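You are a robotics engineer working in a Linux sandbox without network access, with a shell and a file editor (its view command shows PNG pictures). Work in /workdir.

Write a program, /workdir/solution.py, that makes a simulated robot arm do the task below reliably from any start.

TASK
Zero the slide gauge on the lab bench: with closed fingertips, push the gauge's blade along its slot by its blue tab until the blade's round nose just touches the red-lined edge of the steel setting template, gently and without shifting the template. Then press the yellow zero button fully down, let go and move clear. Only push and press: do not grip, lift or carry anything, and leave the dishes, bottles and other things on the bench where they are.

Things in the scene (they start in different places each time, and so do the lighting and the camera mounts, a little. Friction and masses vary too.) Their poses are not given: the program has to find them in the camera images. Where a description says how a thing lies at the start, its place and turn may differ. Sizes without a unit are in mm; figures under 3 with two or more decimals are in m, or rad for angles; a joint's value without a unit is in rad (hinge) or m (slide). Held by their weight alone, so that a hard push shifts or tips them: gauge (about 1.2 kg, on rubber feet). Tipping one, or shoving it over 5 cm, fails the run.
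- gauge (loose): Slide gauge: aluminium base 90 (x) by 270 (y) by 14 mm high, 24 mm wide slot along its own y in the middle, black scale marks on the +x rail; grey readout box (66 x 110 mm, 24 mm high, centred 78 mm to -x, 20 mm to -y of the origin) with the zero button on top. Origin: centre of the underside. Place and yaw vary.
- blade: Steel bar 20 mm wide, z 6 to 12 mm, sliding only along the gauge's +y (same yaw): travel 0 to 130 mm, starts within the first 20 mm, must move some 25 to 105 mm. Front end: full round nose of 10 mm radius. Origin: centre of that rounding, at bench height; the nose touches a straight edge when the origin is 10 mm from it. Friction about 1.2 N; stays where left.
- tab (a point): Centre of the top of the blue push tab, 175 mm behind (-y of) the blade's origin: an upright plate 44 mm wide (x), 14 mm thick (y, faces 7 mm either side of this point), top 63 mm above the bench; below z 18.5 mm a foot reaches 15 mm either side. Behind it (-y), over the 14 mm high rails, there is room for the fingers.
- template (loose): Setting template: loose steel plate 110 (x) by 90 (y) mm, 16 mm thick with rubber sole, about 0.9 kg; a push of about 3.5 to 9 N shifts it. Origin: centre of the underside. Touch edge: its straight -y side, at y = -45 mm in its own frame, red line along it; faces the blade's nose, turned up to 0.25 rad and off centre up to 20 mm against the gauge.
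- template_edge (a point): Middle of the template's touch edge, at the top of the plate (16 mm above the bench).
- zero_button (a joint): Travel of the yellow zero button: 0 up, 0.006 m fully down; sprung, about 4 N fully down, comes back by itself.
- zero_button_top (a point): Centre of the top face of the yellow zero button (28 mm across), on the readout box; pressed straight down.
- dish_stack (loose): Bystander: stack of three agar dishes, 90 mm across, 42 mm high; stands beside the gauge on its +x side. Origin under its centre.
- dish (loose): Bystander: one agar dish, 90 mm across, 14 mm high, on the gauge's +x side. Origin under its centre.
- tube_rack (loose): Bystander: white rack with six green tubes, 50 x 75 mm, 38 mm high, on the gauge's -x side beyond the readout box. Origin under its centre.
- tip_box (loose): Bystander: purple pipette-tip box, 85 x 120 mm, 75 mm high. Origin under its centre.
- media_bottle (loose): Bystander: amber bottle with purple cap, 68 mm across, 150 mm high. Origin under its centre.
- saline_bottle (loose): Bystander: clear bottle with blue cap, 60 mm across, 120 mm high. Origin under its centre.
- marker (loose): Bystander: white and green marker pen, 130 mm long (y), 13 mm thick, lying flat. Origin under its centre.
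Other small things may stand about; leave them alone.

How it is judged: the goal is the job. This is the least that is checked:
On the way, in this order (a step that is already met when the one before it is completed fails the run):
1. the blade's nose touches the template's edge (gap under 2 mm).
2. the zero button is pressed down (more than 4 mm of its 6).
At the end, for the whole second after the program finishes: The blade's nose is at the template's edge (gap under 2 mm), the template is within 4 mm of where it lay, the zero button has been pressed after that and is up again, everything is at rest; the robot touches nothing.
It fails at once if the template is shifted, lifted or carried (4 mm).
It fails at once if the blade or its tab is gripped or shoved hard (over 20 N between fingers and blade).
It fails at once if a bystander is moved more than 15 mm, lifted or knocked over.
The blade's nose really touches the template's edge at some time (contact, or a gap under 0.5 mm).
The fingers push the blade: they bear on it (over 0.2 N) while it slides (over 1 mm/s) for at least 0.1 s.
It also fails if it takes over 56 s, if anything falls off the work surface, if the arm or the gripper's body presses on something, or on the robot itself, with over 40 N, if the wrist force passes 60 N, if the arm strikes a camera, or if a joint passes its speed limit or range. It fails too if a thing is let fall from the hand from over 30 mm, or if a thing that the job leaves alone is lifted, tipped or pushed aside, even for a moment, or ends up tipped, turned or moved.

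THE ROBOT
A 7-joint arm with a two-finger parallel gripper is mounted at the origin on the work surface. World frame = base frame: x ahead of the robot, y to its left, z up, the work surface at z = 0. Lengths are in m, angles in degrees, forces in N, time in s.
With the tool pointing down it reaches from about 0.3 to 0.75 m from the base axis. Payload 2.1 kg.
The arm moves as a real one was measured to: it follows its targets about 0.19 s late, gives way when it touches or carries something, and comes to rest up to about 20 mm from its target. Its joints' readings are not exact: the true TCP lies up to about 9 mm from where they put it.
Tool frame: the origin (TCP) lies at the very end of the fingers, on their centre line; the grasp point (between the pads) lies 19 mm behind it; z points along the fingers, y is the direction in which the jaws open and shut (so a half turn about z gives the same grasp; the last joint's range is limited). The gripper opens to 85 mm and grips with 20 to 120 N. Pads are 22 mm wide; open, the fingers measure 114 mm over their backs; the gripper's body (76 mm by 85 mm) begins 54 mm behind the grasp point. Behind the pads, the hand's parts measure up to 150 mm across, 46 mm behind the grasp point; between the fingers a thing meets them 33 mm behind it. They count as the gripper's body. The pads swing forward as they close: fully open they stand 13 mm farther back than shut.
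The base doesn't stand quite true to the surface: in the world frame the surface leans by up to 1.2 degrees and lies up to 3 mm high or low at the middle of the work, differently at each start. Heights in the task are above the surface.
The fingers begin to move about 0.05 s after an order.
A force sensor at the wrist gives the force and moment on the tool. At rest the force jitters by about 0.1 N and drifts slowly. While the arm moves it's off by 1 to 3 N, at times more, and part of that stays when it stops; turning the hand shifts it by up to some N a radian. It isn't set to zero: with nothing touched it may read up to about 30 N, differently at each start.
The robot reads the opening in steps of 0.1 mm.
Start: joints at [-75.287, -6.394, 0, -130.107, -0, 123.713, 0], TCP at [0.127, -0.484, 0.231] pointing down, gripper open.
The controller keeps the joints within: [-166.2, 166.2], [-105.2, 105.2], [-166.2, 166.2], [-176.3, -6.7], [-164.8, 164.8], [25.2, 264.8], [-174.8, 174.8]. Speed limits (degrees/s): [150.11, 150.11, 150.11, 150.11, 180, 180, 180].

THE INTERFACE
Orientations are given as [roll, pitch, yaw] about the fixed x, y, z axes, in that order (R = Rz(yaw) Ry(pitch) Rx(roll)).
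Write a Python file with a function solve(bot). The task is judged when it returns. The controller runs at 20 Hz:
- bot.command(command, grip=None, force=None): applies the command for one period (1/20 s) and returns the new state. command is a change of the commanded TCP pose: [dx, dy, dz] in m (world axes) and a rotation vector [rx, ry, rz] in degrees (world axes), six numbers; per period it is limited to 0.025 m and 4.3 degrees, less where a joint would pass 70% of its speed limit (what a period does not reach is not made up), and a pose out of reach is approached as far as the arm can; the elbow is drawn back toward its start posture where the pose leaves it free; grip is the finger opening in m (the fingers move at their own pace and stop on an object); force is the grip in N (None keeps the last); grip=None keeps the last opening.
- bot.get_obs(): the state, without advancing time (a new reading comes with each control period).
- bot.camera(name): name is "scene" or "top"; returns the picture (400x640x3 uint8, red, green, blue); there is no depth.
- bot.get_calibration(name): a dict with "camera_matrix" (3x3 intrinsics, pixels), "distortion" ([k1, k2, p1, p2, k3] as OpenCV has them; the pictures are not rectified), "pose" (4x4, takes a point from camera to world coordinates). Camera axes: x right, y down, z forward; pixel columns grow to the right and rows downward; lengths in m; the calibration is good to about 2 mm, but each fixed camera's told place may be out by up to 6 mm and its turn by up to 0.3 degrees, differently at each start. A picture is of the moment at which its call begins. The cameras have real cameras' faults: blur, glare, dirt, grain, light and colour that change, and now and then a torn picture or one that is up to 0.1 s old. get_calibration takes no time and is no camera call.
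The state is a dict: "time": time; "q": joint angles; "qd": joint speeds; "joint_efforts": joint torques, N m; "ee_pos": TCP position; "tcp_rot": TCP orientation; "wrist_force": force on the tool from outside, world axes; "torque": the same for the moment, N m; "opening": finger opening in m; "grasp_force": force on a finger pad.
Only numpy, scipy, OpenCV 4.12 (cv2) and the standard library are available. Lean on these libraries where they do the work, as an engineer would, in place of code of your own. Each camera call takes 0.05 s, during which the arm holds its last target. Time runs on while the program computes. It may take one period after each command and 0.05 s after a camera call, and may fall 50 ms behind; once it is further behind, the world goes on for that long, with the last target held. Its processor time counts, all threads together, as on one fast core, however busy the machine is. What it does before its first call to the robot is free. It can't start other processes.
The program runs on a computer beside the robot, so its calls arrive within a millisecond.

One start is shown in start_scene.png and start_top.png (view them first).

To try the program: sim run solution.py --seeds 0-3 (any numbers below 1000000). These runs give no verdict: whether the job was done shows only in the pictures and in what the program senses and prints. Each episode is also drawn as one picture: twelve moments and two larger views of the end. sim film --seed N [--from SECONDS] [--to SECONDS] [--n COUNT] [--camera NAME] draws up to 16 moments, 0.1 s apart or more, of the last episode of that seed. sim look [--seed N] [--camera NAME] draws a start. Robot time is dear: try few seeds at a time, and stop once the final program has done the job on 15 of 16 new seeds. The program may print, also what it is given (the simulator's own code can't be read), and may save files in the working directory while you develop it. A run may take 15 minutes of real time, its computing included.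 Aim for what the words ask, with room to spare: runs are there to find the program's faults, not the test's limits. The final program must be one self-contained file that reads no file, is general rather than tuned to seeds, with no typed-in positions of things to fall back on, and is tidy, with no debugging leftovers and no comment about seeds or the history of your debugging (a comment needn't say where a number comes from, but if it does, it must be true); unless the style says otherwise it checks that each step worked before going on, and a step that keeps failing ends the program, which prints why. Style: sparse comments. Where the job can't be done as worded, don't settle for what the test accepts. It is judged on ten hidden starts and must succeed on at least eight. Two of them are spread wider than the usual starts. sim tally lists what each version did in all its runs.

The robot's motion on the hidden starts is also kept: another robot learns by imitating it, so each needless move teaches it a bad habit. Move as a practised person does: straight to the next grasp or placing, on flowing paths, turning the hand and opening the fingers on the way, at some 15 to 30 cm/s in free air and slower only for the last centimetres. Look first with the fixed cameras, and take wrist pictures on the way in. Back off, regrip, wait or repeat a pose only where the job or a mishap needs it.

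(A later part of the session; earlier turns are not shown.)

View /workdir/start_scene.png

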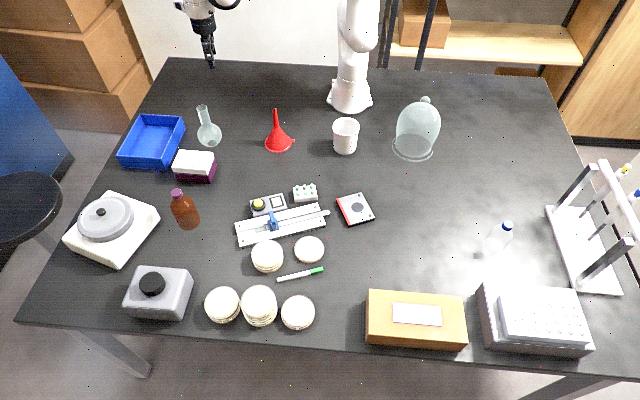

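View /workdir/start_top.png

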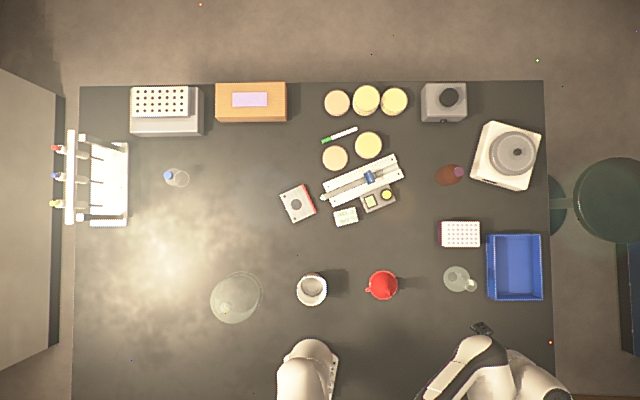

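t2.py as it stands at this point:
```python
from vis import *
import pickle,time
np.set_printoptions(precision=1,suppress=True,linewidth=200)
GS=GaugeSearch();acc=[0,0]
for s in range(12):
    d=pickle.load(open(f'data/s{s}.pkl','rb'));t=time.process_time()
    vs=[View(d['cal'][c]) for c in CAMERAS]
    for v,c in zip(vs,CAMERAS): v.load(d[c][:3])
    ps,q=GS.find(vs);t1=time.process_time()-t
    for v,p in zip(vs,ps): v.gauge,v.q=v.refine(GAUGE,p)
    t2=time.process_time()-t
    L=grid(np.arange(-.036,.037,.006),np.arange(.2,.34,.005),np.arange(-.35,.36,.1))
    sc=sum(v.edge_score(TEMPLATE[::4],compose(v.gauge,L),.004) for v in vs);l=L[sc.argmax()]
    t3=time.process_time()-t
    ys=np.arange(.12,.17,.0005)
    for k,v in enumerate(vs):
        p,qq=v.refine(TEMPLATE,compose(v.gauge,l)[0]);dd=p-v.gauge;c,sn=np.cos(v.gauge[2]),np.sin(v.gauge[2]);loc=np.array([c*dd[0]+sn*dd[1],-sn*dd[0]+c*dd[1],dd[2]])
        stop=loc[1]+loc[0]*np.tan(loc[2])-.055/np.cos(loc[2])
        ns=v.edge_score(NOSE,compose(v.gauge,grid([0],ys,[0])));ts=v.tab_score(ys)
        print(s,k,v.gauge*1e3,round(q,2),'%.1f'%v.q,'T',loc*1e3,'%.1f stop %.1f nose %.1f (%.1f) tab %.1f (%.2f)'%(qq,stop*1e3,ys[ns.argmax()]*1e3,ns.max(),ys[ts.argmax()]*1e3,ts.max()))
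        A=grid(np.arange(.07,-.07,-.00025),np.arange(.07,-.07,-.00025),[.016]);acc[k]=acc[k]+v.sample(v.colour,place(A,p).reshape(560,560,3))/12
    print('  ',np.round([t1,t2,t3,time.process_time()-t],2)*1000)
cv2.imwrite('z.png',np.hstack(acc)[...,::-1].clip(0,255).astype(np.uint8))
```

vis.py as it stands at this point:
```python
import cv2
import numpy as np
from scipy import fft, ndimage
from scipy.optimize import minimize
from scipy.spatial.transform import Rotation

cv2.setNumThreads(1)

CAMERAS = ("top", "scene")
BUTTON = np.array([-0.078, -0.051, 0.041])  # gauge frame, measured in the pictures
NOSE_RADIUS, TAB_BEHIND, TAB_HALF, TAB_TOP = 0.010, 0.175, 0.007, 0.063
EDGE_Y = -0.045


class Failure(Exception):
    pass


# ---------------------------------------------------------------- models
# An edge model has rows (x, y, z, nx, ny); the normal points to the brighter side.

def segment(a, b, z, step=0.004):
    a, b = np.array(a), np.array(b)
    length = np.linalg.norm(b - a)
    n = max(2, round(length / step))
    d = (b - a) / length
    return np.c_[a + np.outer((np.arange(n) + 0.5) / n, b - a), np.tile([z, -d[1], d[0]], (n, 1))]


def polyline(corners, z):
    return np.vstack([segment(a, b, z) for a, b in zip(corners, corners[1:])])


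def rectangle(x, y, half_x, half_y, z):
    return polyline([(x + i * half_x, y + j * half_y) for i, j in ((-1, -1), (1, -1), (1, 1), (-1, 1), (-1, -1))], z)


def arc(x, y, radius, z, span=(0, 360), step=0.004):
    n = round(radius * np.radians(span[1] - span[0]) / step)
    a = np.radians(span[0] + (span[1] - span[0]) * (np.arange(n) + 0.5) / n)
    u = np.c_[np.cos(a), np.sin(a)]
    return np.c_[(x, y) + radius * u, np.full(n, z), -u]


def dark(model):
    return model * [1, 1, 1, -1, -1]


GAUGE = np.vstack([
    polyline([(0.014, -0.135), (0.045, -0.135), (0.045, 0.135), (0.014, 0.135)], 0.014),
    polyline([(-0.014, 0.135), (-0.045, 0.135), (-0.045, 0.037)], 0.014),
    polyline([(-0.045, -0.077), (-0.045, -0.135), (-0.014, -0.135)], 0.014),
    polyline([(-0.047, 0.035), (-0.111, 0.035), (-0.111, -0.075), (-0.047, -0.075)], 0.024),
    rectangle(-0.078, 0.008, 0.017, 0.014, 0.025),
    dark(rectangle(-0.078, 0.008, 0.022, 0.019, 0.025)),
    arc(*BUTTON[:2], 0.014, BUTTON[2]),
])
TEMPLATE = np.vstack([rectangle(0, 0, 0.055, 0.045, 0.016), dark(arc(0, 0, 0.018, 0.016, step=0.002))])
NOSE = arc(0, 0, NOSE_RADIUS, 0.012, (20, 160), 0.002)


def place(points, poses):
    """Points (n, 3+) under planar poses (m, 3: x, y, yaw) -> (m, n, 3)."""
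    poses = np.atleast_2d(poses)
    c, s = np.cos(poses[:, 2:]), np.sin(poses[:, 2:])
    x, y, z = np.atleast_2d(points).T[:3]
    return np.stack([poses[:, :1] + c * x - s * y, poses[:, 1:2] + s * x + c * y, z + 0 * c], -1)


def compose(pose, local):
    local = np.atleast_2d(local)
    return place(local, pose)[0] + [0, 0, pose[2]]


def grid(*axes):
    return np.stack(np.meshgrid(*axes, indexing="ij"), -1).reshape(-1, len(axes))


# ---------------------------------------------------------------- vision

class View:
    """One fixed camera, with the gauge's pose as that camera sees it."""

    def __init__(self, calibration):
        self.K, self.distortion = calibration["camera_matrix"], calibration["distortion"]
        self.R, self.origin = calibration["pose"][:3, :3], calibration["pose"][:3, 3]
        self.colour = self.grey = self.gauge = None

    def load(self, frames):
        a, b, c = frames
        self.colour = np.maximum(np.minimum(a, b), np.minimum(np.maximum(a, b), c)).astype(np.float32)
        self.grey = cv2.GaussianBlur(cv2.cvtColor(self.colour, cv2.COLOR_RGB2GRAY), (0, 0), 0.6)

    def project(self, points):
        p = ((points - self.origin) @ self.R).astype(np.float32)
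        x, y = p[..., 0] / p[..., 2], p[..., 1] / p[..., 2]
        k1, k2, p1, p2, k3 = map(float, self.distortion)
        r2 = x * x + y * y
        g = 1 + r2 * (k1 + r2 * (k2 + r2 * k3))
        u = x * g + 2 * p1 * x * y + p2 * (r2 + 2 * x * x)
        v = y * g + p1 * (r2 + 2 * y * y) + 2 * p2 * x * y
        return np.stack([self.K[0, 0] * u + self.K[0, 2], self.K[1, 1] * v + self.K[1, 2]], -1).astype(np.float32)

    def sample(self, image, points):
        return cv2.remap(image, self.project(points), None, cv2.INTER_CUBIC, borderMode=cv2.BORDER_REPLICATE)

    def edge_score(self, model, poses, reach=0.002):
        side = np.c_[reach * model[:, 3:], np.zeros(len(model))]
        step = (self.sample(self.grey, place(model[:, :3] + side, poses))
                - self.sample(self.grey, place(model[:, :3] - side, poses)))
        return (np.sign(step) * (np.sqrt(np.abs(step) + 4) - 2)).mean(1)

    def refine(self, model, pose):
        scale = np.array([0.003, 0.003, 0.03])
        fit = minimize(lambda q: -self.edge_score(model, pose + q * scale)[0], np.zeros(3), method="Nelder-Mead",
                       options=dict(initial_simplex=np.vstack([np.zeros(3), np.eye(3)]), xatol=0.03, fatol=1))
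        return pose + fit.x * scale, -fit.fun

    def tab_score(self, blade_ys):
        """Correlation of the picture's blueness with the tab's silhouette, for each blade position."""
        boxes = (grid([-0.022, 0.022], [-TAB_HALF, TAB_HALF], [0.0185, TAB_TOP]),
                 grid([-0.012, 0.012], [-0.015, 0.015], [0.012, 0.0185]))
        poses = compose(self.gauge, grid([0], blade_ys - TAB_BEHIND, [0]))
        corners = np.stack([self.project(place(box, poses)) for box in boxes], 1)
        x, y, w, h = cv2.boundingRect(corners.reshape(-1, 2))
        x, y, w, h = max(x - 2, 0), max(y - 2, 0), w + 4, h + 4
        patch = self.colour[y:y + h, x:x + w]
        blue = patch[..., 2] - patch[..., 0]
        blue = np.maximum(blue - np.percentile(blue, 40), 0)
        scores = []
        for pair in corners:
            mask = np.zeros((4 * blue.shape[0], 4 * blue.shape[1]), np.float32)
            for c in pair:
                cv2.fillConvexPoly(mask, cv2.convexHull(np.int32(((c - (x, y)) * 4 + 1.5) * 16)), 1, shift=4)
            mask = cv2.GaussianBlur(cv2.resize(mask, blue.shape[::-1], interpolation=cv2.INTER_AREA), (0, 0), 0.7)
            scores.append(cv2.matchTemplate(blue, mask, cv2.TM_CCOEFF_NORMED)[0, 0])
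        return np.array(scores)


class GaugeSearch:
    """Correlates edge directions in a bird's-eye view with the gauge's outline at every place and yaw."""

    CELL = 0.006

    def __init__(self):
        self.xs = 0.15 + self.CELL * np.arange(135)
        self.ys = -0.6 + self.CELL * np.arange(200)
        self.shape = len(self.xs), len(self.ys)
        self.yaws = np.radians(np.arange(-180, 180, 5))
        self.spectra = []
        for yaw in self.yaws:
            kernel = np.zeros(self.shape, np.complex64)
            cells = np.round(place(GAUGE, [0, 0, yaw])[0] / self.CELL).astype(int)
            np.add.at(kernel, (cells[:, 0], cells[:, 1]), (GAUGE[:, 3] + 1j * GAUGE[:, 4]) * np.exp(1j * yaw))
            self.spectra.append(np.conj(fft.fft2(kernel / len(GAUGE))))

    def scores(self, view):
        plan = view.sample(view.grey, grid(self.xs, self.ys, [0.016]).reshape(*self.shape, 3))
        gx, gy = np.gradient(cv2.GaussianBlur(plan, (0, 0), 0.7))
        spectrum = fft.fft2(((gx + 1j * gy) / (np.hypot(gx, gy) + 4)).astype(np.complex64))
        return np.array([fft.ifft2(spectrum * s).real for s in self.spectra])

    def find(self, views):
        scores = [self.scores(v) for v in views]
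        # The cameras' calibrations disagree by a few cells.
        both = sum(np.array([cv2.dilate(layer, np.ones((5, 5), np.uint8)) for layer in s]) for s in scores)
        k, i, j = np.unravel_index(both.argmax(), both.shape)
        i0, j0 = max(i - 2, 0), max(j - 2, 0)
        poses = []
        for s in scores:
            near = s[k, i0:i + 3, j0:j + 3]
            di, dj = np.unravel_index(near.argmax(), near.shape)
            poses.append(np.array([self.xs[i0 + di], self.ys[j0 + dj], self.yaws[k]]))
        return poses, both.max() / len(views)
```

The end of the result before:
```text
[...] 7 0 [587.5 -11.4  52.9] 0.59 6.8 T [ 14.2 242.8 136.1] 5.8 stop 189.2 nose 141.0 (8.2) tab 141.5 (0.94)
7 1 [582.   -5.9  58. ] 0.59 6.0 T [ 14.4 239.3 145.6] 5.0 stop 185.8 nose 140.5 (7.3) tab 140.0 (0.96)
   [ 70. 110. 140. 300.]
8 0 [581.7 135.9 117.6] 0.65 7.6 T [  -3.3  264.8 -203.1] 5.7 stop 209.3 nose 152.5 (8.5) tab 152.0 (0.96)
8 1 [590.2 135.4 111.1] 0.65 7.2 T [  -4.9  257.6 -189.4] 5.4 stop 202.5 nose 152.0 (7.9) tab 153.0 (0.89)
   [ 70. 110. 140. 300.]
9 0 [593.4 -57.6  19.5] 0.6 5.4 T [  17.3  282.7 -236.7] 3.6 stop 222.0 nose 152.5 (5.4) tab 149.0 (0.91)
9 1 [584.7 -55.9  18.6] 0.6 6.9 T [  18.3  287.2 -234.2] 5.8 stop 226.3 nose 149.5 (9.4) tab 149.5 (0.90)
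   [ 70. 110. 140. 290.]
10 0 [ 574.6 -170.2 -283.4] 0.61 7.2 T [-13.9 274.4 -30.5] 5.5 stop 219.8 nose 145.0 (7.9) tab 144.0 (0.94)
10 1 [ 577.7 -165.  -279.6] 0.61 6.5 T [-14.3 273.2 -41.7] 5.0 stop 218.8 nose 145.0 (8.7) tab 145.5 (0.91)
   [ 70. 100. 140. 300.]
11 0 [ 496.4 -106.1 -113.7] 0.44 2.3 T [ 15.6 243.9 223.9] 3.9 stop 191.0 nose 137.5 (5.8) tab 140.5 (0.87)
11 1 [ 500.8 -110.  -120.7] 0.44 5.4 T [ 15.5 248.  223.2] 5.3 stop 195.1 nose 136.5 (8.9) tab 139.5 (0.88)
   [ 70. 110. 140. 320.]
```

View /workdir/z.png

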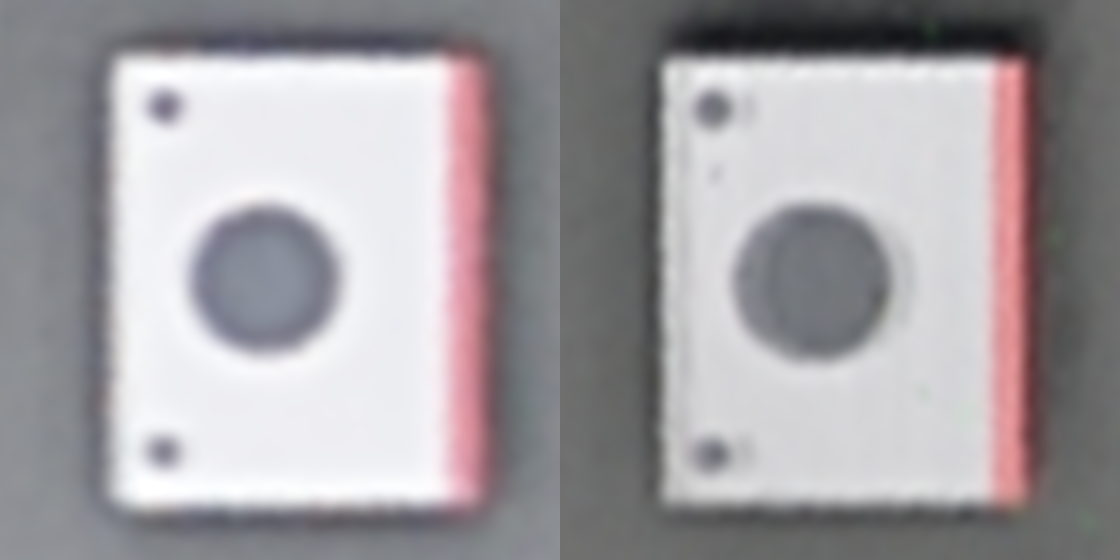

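```bash
cd /workdir; python3 - <<'E'
s=open('vis.py').read()
s=s.replace("TEMPLATE = np.vstack([rectangle(0, 0, 0.055, 0.045, 0.016), dark(arc(0, 0, 0.018, 0.016, step=0.002))])",
"""TEMPLATE = np.vstack([
    rectangle(0, 0, 0.055, 0.045, 0.016),
    dark(arc(0, 0.008, 0.0195, 0.016, step=0.002)),
])""")
open('vis.py','w').write(s)
E
python3 t2.py | grep T
cat > per.py <<'E'


def locate(bot, search, views):
    frames = [[bot.camera(name) for name in CAMERAS] for _ in range(3)]
    for view, pictures in zip(views, zip(*frames)):
        view.load(pictures)
    poses, match = search.find(views)
    for view, pose in zip(views, poses):
        view.gauge, view.quality = view.refine(GAUGE, pose)
    candidates = grid(np.arange(-0.036, 0.037, 0.006), np.arange(0.2, 0.34, 0.005), np.arange(-0.35, 0.36, 0.1))
    local = candidates[sum(v.edge_score(TEMPLATE[::4], compose(v.gauge, candidates), 0.004) for v in views).argmax()]
    ys = np.arange(0.125, 0.165, 0.001)
    stops=[]
    for v in views:
        p,q=v.refine(TEMPLATE, compose(v.gauge, local)[0])
        loc=compose([0,0,-v.gauge[2]],p-v.gauge)[0];loc[2]=p[2]-v.gauge[2]
        stops.append(loc[1]+loc[0]*np.tan(loc[2])-.055/np.cos(loc[2]))
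    blade=ys[sum(v.edge_score(NOSE,compose(v.gauge,grid([0],ys,[0])))+10*v.tab_score(ys) for v in views).argmax()]
    return (views[0].gauge+views[1].gauge)/2, blade, np.mean(stops)
E
cat > ex1.py <<'E'

import pickle
def solve(bot):
    search=GaugeSearch()
    cal={c:bot.get_calibration(c) for c in CAMERAS}
    views=[View(cal[c]) for c in CAMERAS]
    g,blade,stop=locate(bot,search,views)
    print(g,blade,stop,bot.get_obs()['time'])
    o=bot.get_obs();S=dict(cmd=o['ee_pos'].copy(),R=Rotation.from_euler('xyz',o['tcp_rot'],degrees=True),off=np.zeros(3),o=o)
    hist=[o['ee_pos'].copy()]*5;log=[];pics=[]
    R0=S['R'];R1=Rotation.from_euler('xyz',[np.pi,0,g[2]-np.pi/2])
    def step(ref,R,ph,ki=0):
        hist.append(ref);S['off']=S['off']+np.array(ki)*.05*(hist[-5]-S['o']['ee_pos'])
        c=ref+S['off'];o=bot.command(np.r_[c-S['cmd'],(R*S['R'].inv()).as_rotvec(degrees=True)],grip=0,force=20)
        S.update(cmd=c,R=R,o=o);log.append(dict(o,ref=ref,cmd=c,ph=ph))
    W=lambda x,y,z:place(np.array([[x,y,z]]),g)[0,0]
    def snap(n): pics.append((n,len(log),{c:bot.camera(c) for c in CAMERAS}))
    def move(a,b,T,ph,ki=0,Ra=None):
        n=round(T*20)
        for i in range(1,n+1):
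            u=i/n;u=u*u*(3-2*u)
            step(a+(b-a)*u,R1 if Ra is None else Rotation.from_rotvec((R1*Ra.inv()).as_rotvec()*u)*Ra,ph,ki)
    y0=blade-.175-.007-.011
    A=W(0,y0-.025,.2);B=W(0,y0-.025,.04)
    move(o['ee_pos'],A,2.6,0,0,R0);move(A,A,.5,1);move(A,B+[0,0,.03],1,2,2);move(B+[0,0,.03],B,.6,3,2);move(B,B,.8,4,2)
    snap('behind')
    y=y0-.025;end=y0+stop-blade
    while y<end-.015:
        y+=.001;step(W(0,y,.04),R1,5)
    ax=W(0,1,0)-W(0,0,0)
    F=[]
    while y<end+.03:
        y+=.00025;step(W(0,y,.04),R1,6);F.append(-S['o']['wrist_force']@ax)
        if len(F)>15 and F[-1]-np.median(F[8:])>3.5:break
    P=W(0,y,.04);move(P,P,.5,7);snap('touch')
    Q=W(0,y-.025,.04);move(P,Q,.6,8);Q2=Q+[0,0,.05];move(Q,Q2,.6,9,2)
    b=W(*BUTTON);H=b+[0,0,.05];move(Q2,H,1,10,2);move(H,b+[0,0,.015],.7,11,2);move(b+[0,0,.015],b+[0,0,.015],.5,12,2);snap('above')
    z=.015;f0=S['o']['wrist_force'][2]
    while z>-.04 and S['o']['wrist_force'][2]-f0<12:
        z-=.0006;step(b+[0,0,z],R1,13)
    move(b+[0,0,z],b+[0,0,z],.3,14);snap('press')
    move(b+[0,0,z],b+[0,0,.1],1,15);move(b+[0,0,.1],b+[0,0,.1],.4,16);snap('end')
    name='data/e_%d.pkl'%(g[0]*1e4);print(name)
    pickle.dump(dict(log=log,pics=pics,g=g,blade=blade,stop=stop,cal=cal,gs=[v.gauge for v in views]),open(name,'wb'))
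E
cat vis.py per.py ex1.py > run1.py; sim run run1.py --seeds 0,2 || sim run run1.py --seeds 0-1
```

```text
0 0 [ 514.8 -112.5 -535.2] 0.62 6.8 T [ 16.9 269.2  18.5] 4.8 stop 214.5 nose 151.0 (4.9) tab 152.0 (0.96)
0 1 [ 498.3 -113.3 -528.3] 0.62 6.6 T [ 17.8 269.4  19.3] 7.6 stop 214.7 nose 152.5 (8.6) tab 151.5 (0.91)
1 0 [615.5  43.6 224. ] 0.56 6.0 T [ -3.  279.3  20.8] 5.6 stop 224.3 nose 142.5 (6.5) tab 140.0 (0.91)
1 1 [624.8  35.5 225.7] 0.56 5.6 T [ -3.  278.3  20.9] 4.9 stop 223.2 nose 139.5 (4.9) tab 141.0 (0.85)
2 0 [ 576.1  -58.9 -233.4] 0.63 7.3 T [   9.4  248.2 -113.1] 6.8 stop 191.8 nose 149.0 (8.2) tab 147.0 (0.93)
2 1 [ 571.1  -53.1 -222.8] 0.63 6.9 T [   8.2  244.4 -114.4] 7.3 stop 188.1 nose 145.5 (8.3) tab 146.5 (0.90)
3 0 [ 590.6 -113.8  410.7] 0.6 7.5 T [ -2.9 261.2 121.8] 7.4 stop 205.4 nose 137.0 (8.2) tab 137.5 (0.95)
3 1 [ 594.6 -110.   415.9] 0.6 6.1 T [ -1.3 259.5 124.1] 6.3 stop 203.9 nose 135.5 (7.3) tab 138.5 (0.92)
4 0 [ 519.3 -149.3 -737.5] 0.49 6.8 T [ -4.6 277.3 183.5] 6.7 stop 220.5 nose 146.5 (7.6) tab 146.5 (0.95)
4 1 [ 514.6 -150.8 -727.3] 0.49 3.5 T [ -2.2 281.1 180.3] 7.6 stop 224.8 nose 148.0 (7.6) tab 152.0 (0.84)
5 0 [ 519.3 -141.8  -52.9] 0.62 6.7 T [  -4.6  257.5 -226.8] 5.6 stop 202.1 nose 137.0 (6.7) tab 136.5 (0.89)
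5 1 [ 521.1 -145.3  -37.5] 0.62 6.6 T [  -5.3  257.8 -233.8] 6.7 stop 202.5 nose 136.5 (7.8) tab 136.0 (0.87)
6 0 [494.  -63.3 -41.7] 0.57 6.7 T [  6.  272.4  90.8] 6.9 stop 217.7 nose 155.5 (7.5) tab 154.5 (0.91)
6 1 [496.  -61.7 -47.8] 0.57 3.7 T [  4.  273.6  99.4] 5.1 stop 218.7 nose 154.5 (4.2) tab 154.5 (0.84)
7 0 [587.5 -11.4  52.9] 0.59 6.8 T [ 14.7 238.6 151.9] 7.3 stop 185.2 nose 141.0 (8.2) tab 141.5 (0.94)
7 1 [582.   -5.9  58. ] 0.59 6.0 T [ 14.5 238.7 147. ] 6.7 stop 185.2 nose 140.5 (7.3) tab 140.0 (0.96)
8 0 [581.7 135.9 117.6] 0.65 7.6 T [  -4.2  259.6 -191.9] 7.5 stop 204.4 nose 152.5 (8.5) tab 152.0 (0.96)
8 1 [590.2 135.4 111.1] 0.65 7.2 T [  -4.8  257.5 -193.1] 7.4 stop 202.4 nose 152.0 (7.9) tab 153.0 (0.89)
9 0 [593.4 -57.6  19.5] 0.6 5.4 T [  16.5  281.2 -241.4] 3.8 stop 220.4 nose 152.5 (5.4) tab 149.0 (0.91)
9 1 [584.7 -55.9  18.6] 0.6 6.9 T [  16.6  280.2 -232.8] 7.9 stop 219.7 nose 149.5 (9.4) tab 149.5 (0.90)
10 0 [ 574.6 -170.2 -283.4] 0.61 7.2 T [-13.8 272.1 -43.9] 7.2 stop 217.6 nose 145.0 (7.9) tab 144.0 (0.94)
10 1 [ 577.7 -165.  -279.6] 0.61 6.5 T [-14.  272.  -35.1] 6.2 stop 217.5 nose 145.0 (8.7) tab 145.5 (0.91)
11 0 [ 496.4 -106.1 -113.7] 0.44 2.3 T [ 16.4 239.5 226.1] 4.7 stop 186.8 nose 137.5 (5.8) tab 140.5 (0.87)
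11 1 [ 500.8 -110.  -120.7] 0.44 5.4 T [ 17.2 239.8 225.8] 6.7 stop 187.3 nose 136.5 (8.9) tab 139.5 (0.88)
seed 0: ran (23.88 s, 0.13 s of it while the program computed)
  peaks (forces smoothed over 0.04 s; joint_speed as a share of its limit): {'wrist_N': 14.27, 'joint_speed': 0.32}
  printed:
    [ 0.50649978 -0.11297841 -0.5324807 ] 0.15200000000000002 0.2147330448594381 0.4333
    data/e_5064.pkl
seed 2: ran (22.77 s, 0.12 s of it while the program computed)
  peaks (forces smoothed over 0.04 s; joint_speed as a share of its limit): {'wrist_N': 13.83, 'joint_speed': 0.31}
  printed:
    [ 0.57359962 -0.05597262 -0.22767875] 0.14700000000000002 0.18993362235746306 0.425
    data/e_5735.pkl
seed 0 drawn, picture: /workdir/pics/film_14_0.png
seed 2 drawn, picture: /workdir/pics/film_14_2.png
2 run
```

```bash
cd /workdir; cat > plot.py <<'E'
import numpy as np,cv2,pickle,sys
def plot(t,panels,marks=(),W=1500,H=240):
    ims=[]
    for name,Y in panels:
        Y=np.array(Y).reshape(len(t),-1);im=np.full((H,W,3),255,np.uint8);lo,hi=np.nanmin(Y),np.nanmax(Y)+1e-9
        fx=lambda x:50+(x-t[0])/(t[-1]-t[0])*(W-60);fy=lambda y:H-10-(y-lo)/(hi-lo)*(H-20)
        st=min([s for s in(.1,.2,.5,1,2,5,10,20,50,100,200) if (hi-lo)/s<12])
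        for y in np.arange(np.ceil(lo/st)*st,hi,st): cv2.line(im,(50,int(fy(y))),(W,int(fy(y))),(225,)*3);cv2.putText(im,'%g'%round(y,2),(2,int(fy(y))+4),0,.4,(0,0,0))
        for x in range(int(t[0])+1,int(t[-1])+1): cv2.line(im,(int(fx(x)),0),(int(fx(x)),H),(225,)*3);cv2.putText(im,str(x),(int(fx(x)),H-2),0,.4,(0,0,0))
        for m in marks: cv2.line(im,(int(fx(m)),0),(int(fx(m)),H),(200,150,200))
        for k in range(Y.shape[1]): cv2.polylines(im,[np.int32(np.c_[fx(t),fy(Y[:,k])]*16)],False,[(0,0,255),(0,150,0),(255,0,0),(0,0,0)][k],1,cv2.LINE_AA,4)
        cv2.putText(im,name,(60,15),0,.5,(0,0,0));ims.append(im)
    return np.vstack(ims)
if __name__=='__main__':
  from scipy.spatial.transform import Rotation as Ro
  for n,f in enumerate(sys.argv[1:]):
    d=pickle.load(open(f,'rb'));L=d['log'];A=lambda k:np.array([l[k] for l in L]);g=d['g'];R=Ro.from_euler('z',g[2]).as_matrix()
    t=A('time');ph=A('ph');loc=lambda p:(p-[g[0],g[1],0])@R*1e3
    e,r,c=loc(A('ee_pos')),loc(A('ref')),loc(A('cmd'));F=A('wrist_force')@R;F-=F[0]
    m=(ph>=4)&(ph<=8);end=(d['stop']-.193)*1e3
    rot=(Ro.from_euler('xyz',A('tcp_rot'),degrees=True)*Ro.from_euler('xyz',[np.pi,0,g[2]-np.pi/2]).inv()).as_rotvec(degrees=True)@R
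    cv2.imwrite(f'p{n}.png',plot(t,[('ee-cmd',(e-c).clip(-30,30)),('ee-ref',(e-r).clip(-20,20)),('y-end; blade at %.1f'%((d['blade']-d['stop'])*1e3),np.c_[e[:,1]-end,r[:,1]-end].clip(-90,20)),('z',np.c_[e[:,2],r[:,2]].clip(20,60)),('F',F.clip(-8,14)),('rot',rot.clip(-4,4))],t[1:][np.diff(ph)!=0]))
E
python3 plot.py data/e_5064.pkl data/e_5735.pkl
```

View /workdir/p0.png

View /workdir/p1.png

View /workdir/pics/film_14_0.png

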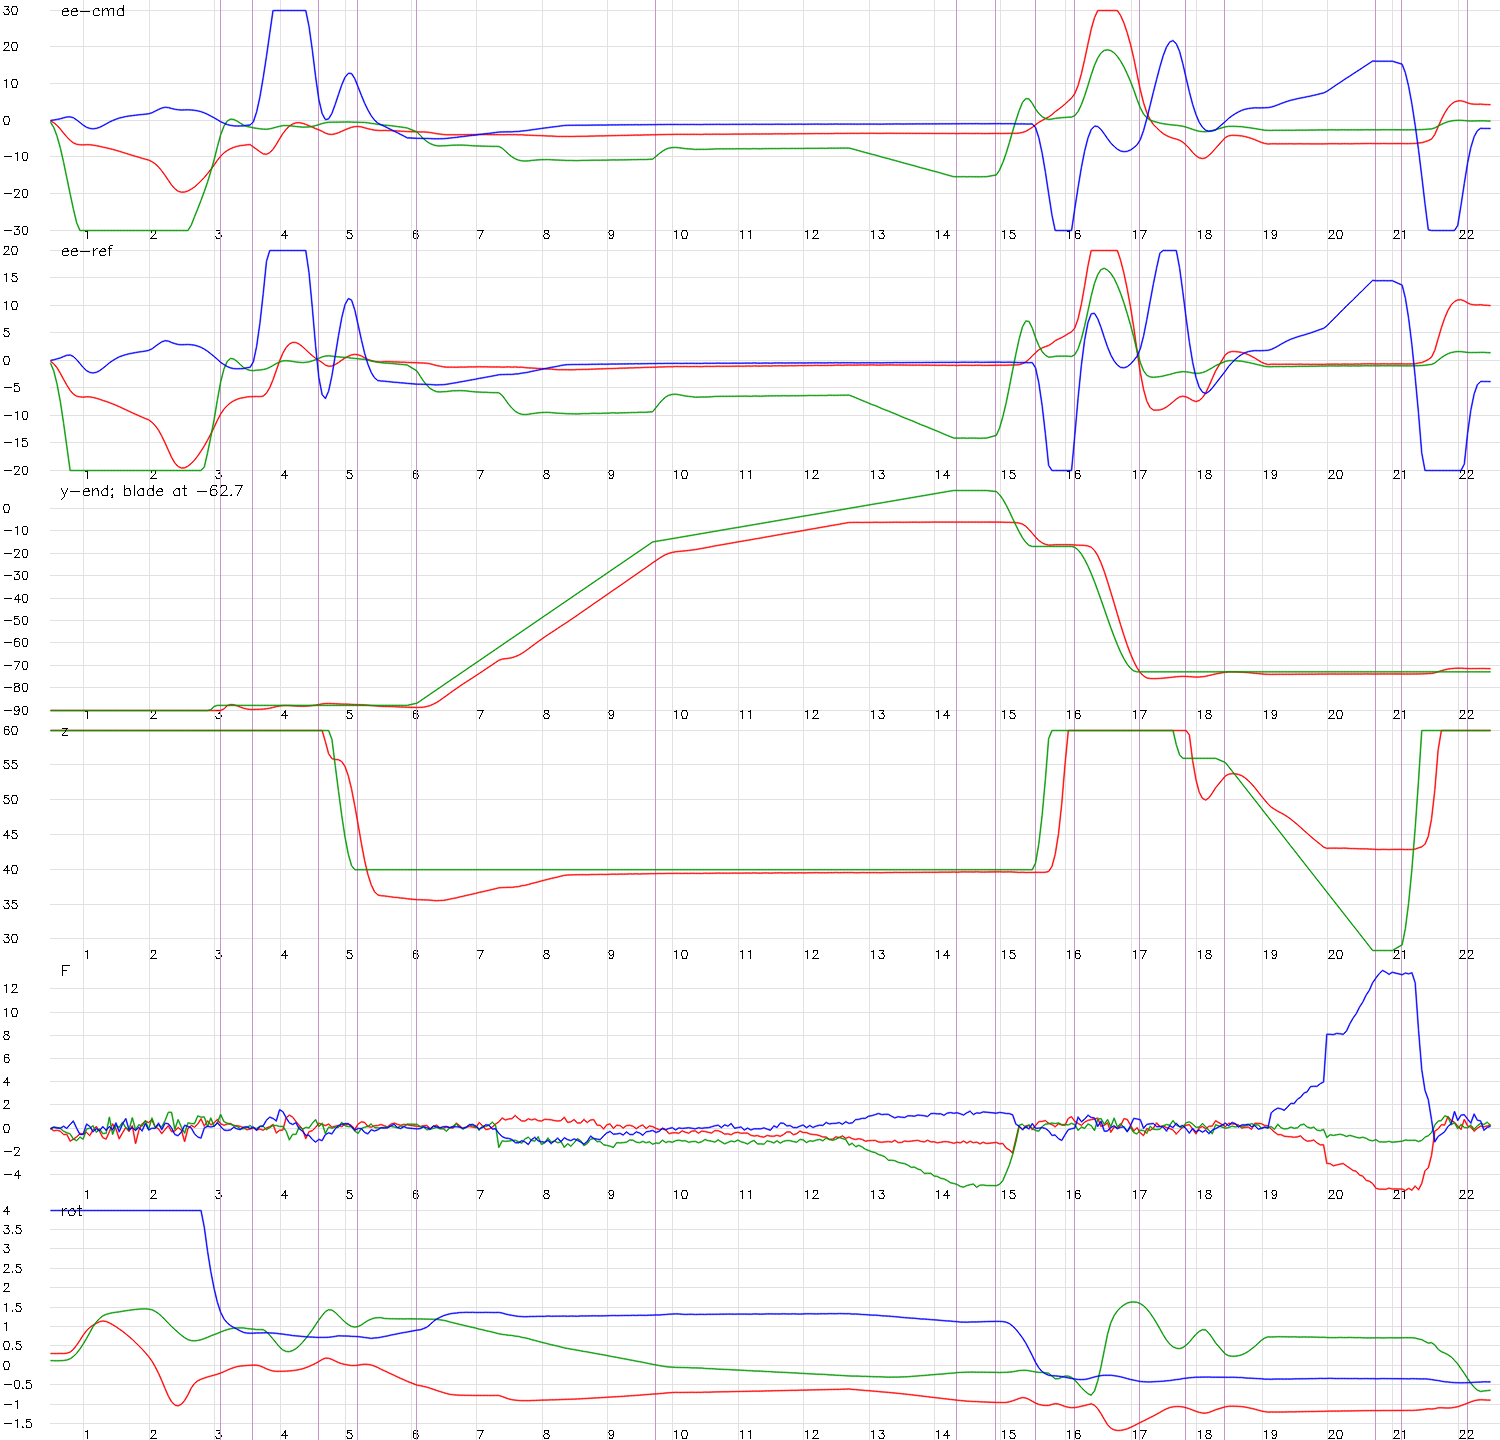

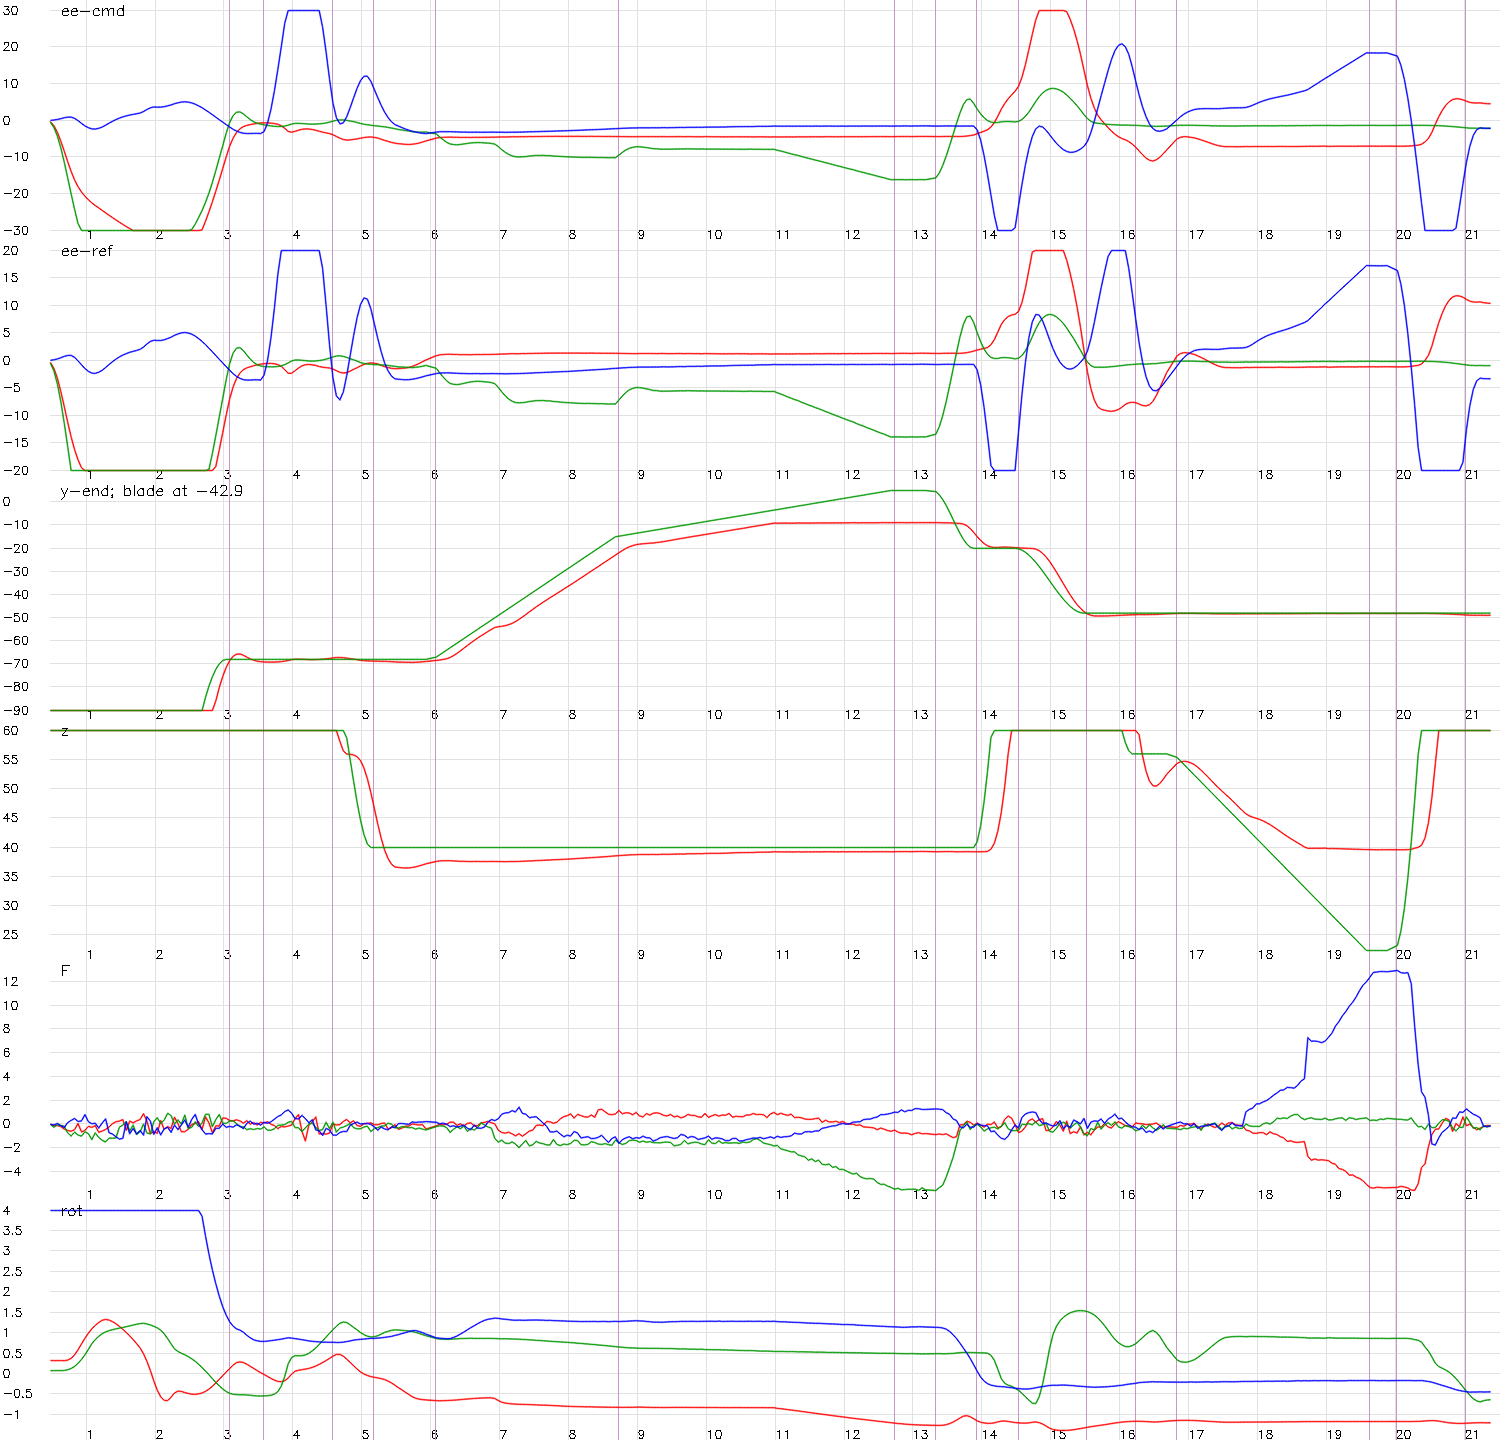

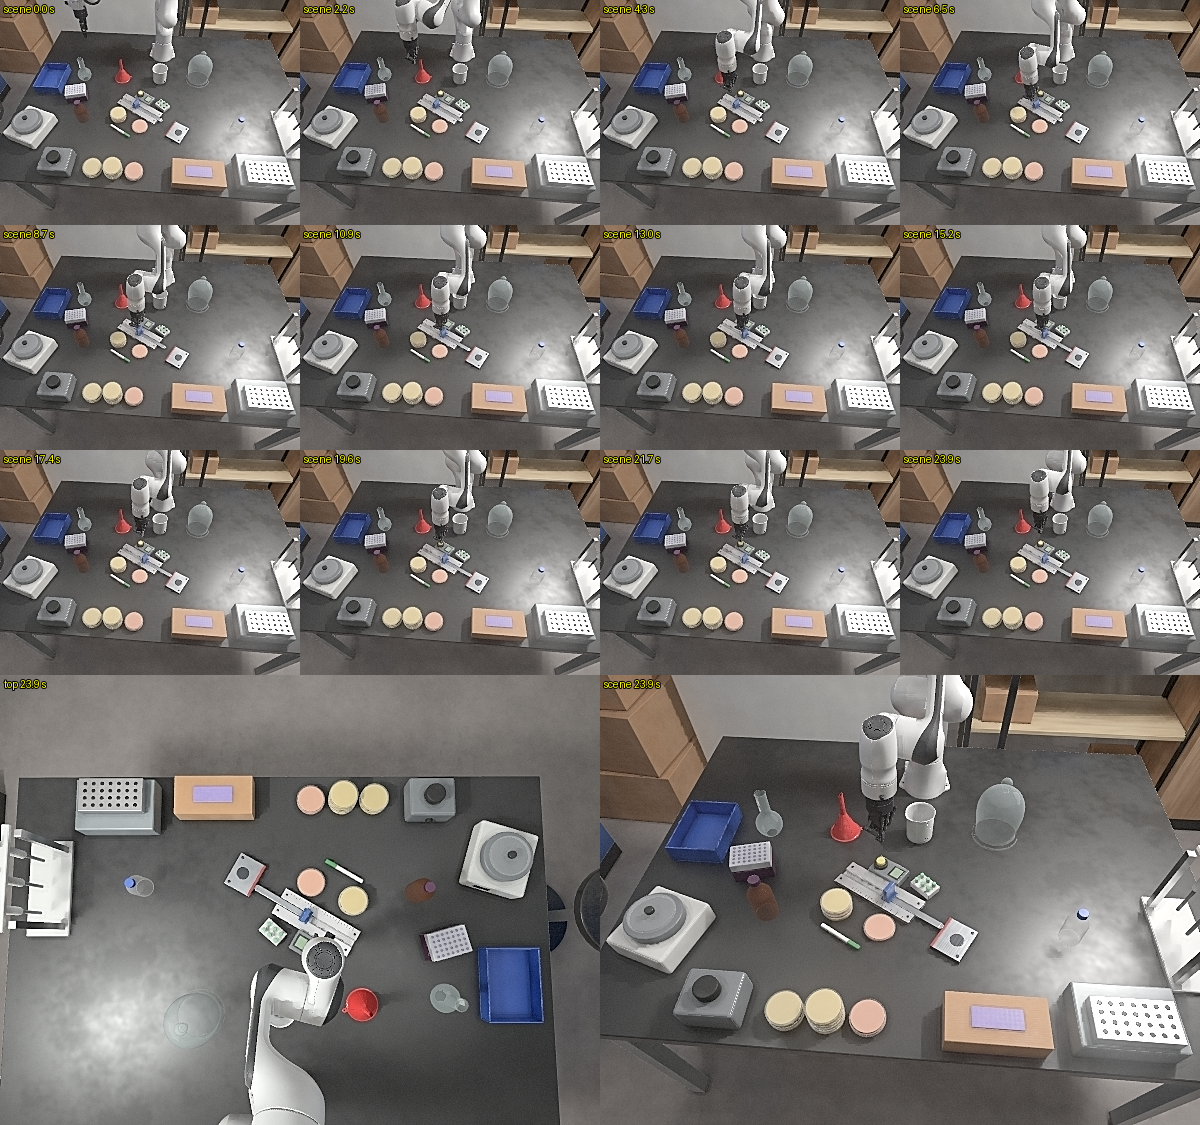

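```bash
cd /workdir; cat > snaps.py <<'E'
from vis import *
import pickle,sys
rows=[]
for f in sys.argv[1:]:
    d=pickle.load(open(f,'rb'));row=[]
    v=View(d['cal']['scene'])
    for n,i,p in d['pics']:
        if n in('behind','touch','above','press'):
            e=d['log'][i-1]['ee_pos'];uv=v.project(e[None])[0];x,y=np.int32(uv)-[28,36]
            im=cv2.resize(p['scene'][y:y+64,x:x+56],None,fx=7,fy=7,interpolation=cv2.INTER_CUBIC)
            cv2.drawMarker(im,tuple(map(int,(uv-[x,y]+.5)*7)),(255,0,0),0,8);row.append(im)
    rows.append(np.hstack(row))
cv2.imwrite('z.png',np.vstack(rows)[...,::-1])
E
python3 snaps.py data/e_5064.pkl data/e_5735.pkl
```

View /workdir/z.png

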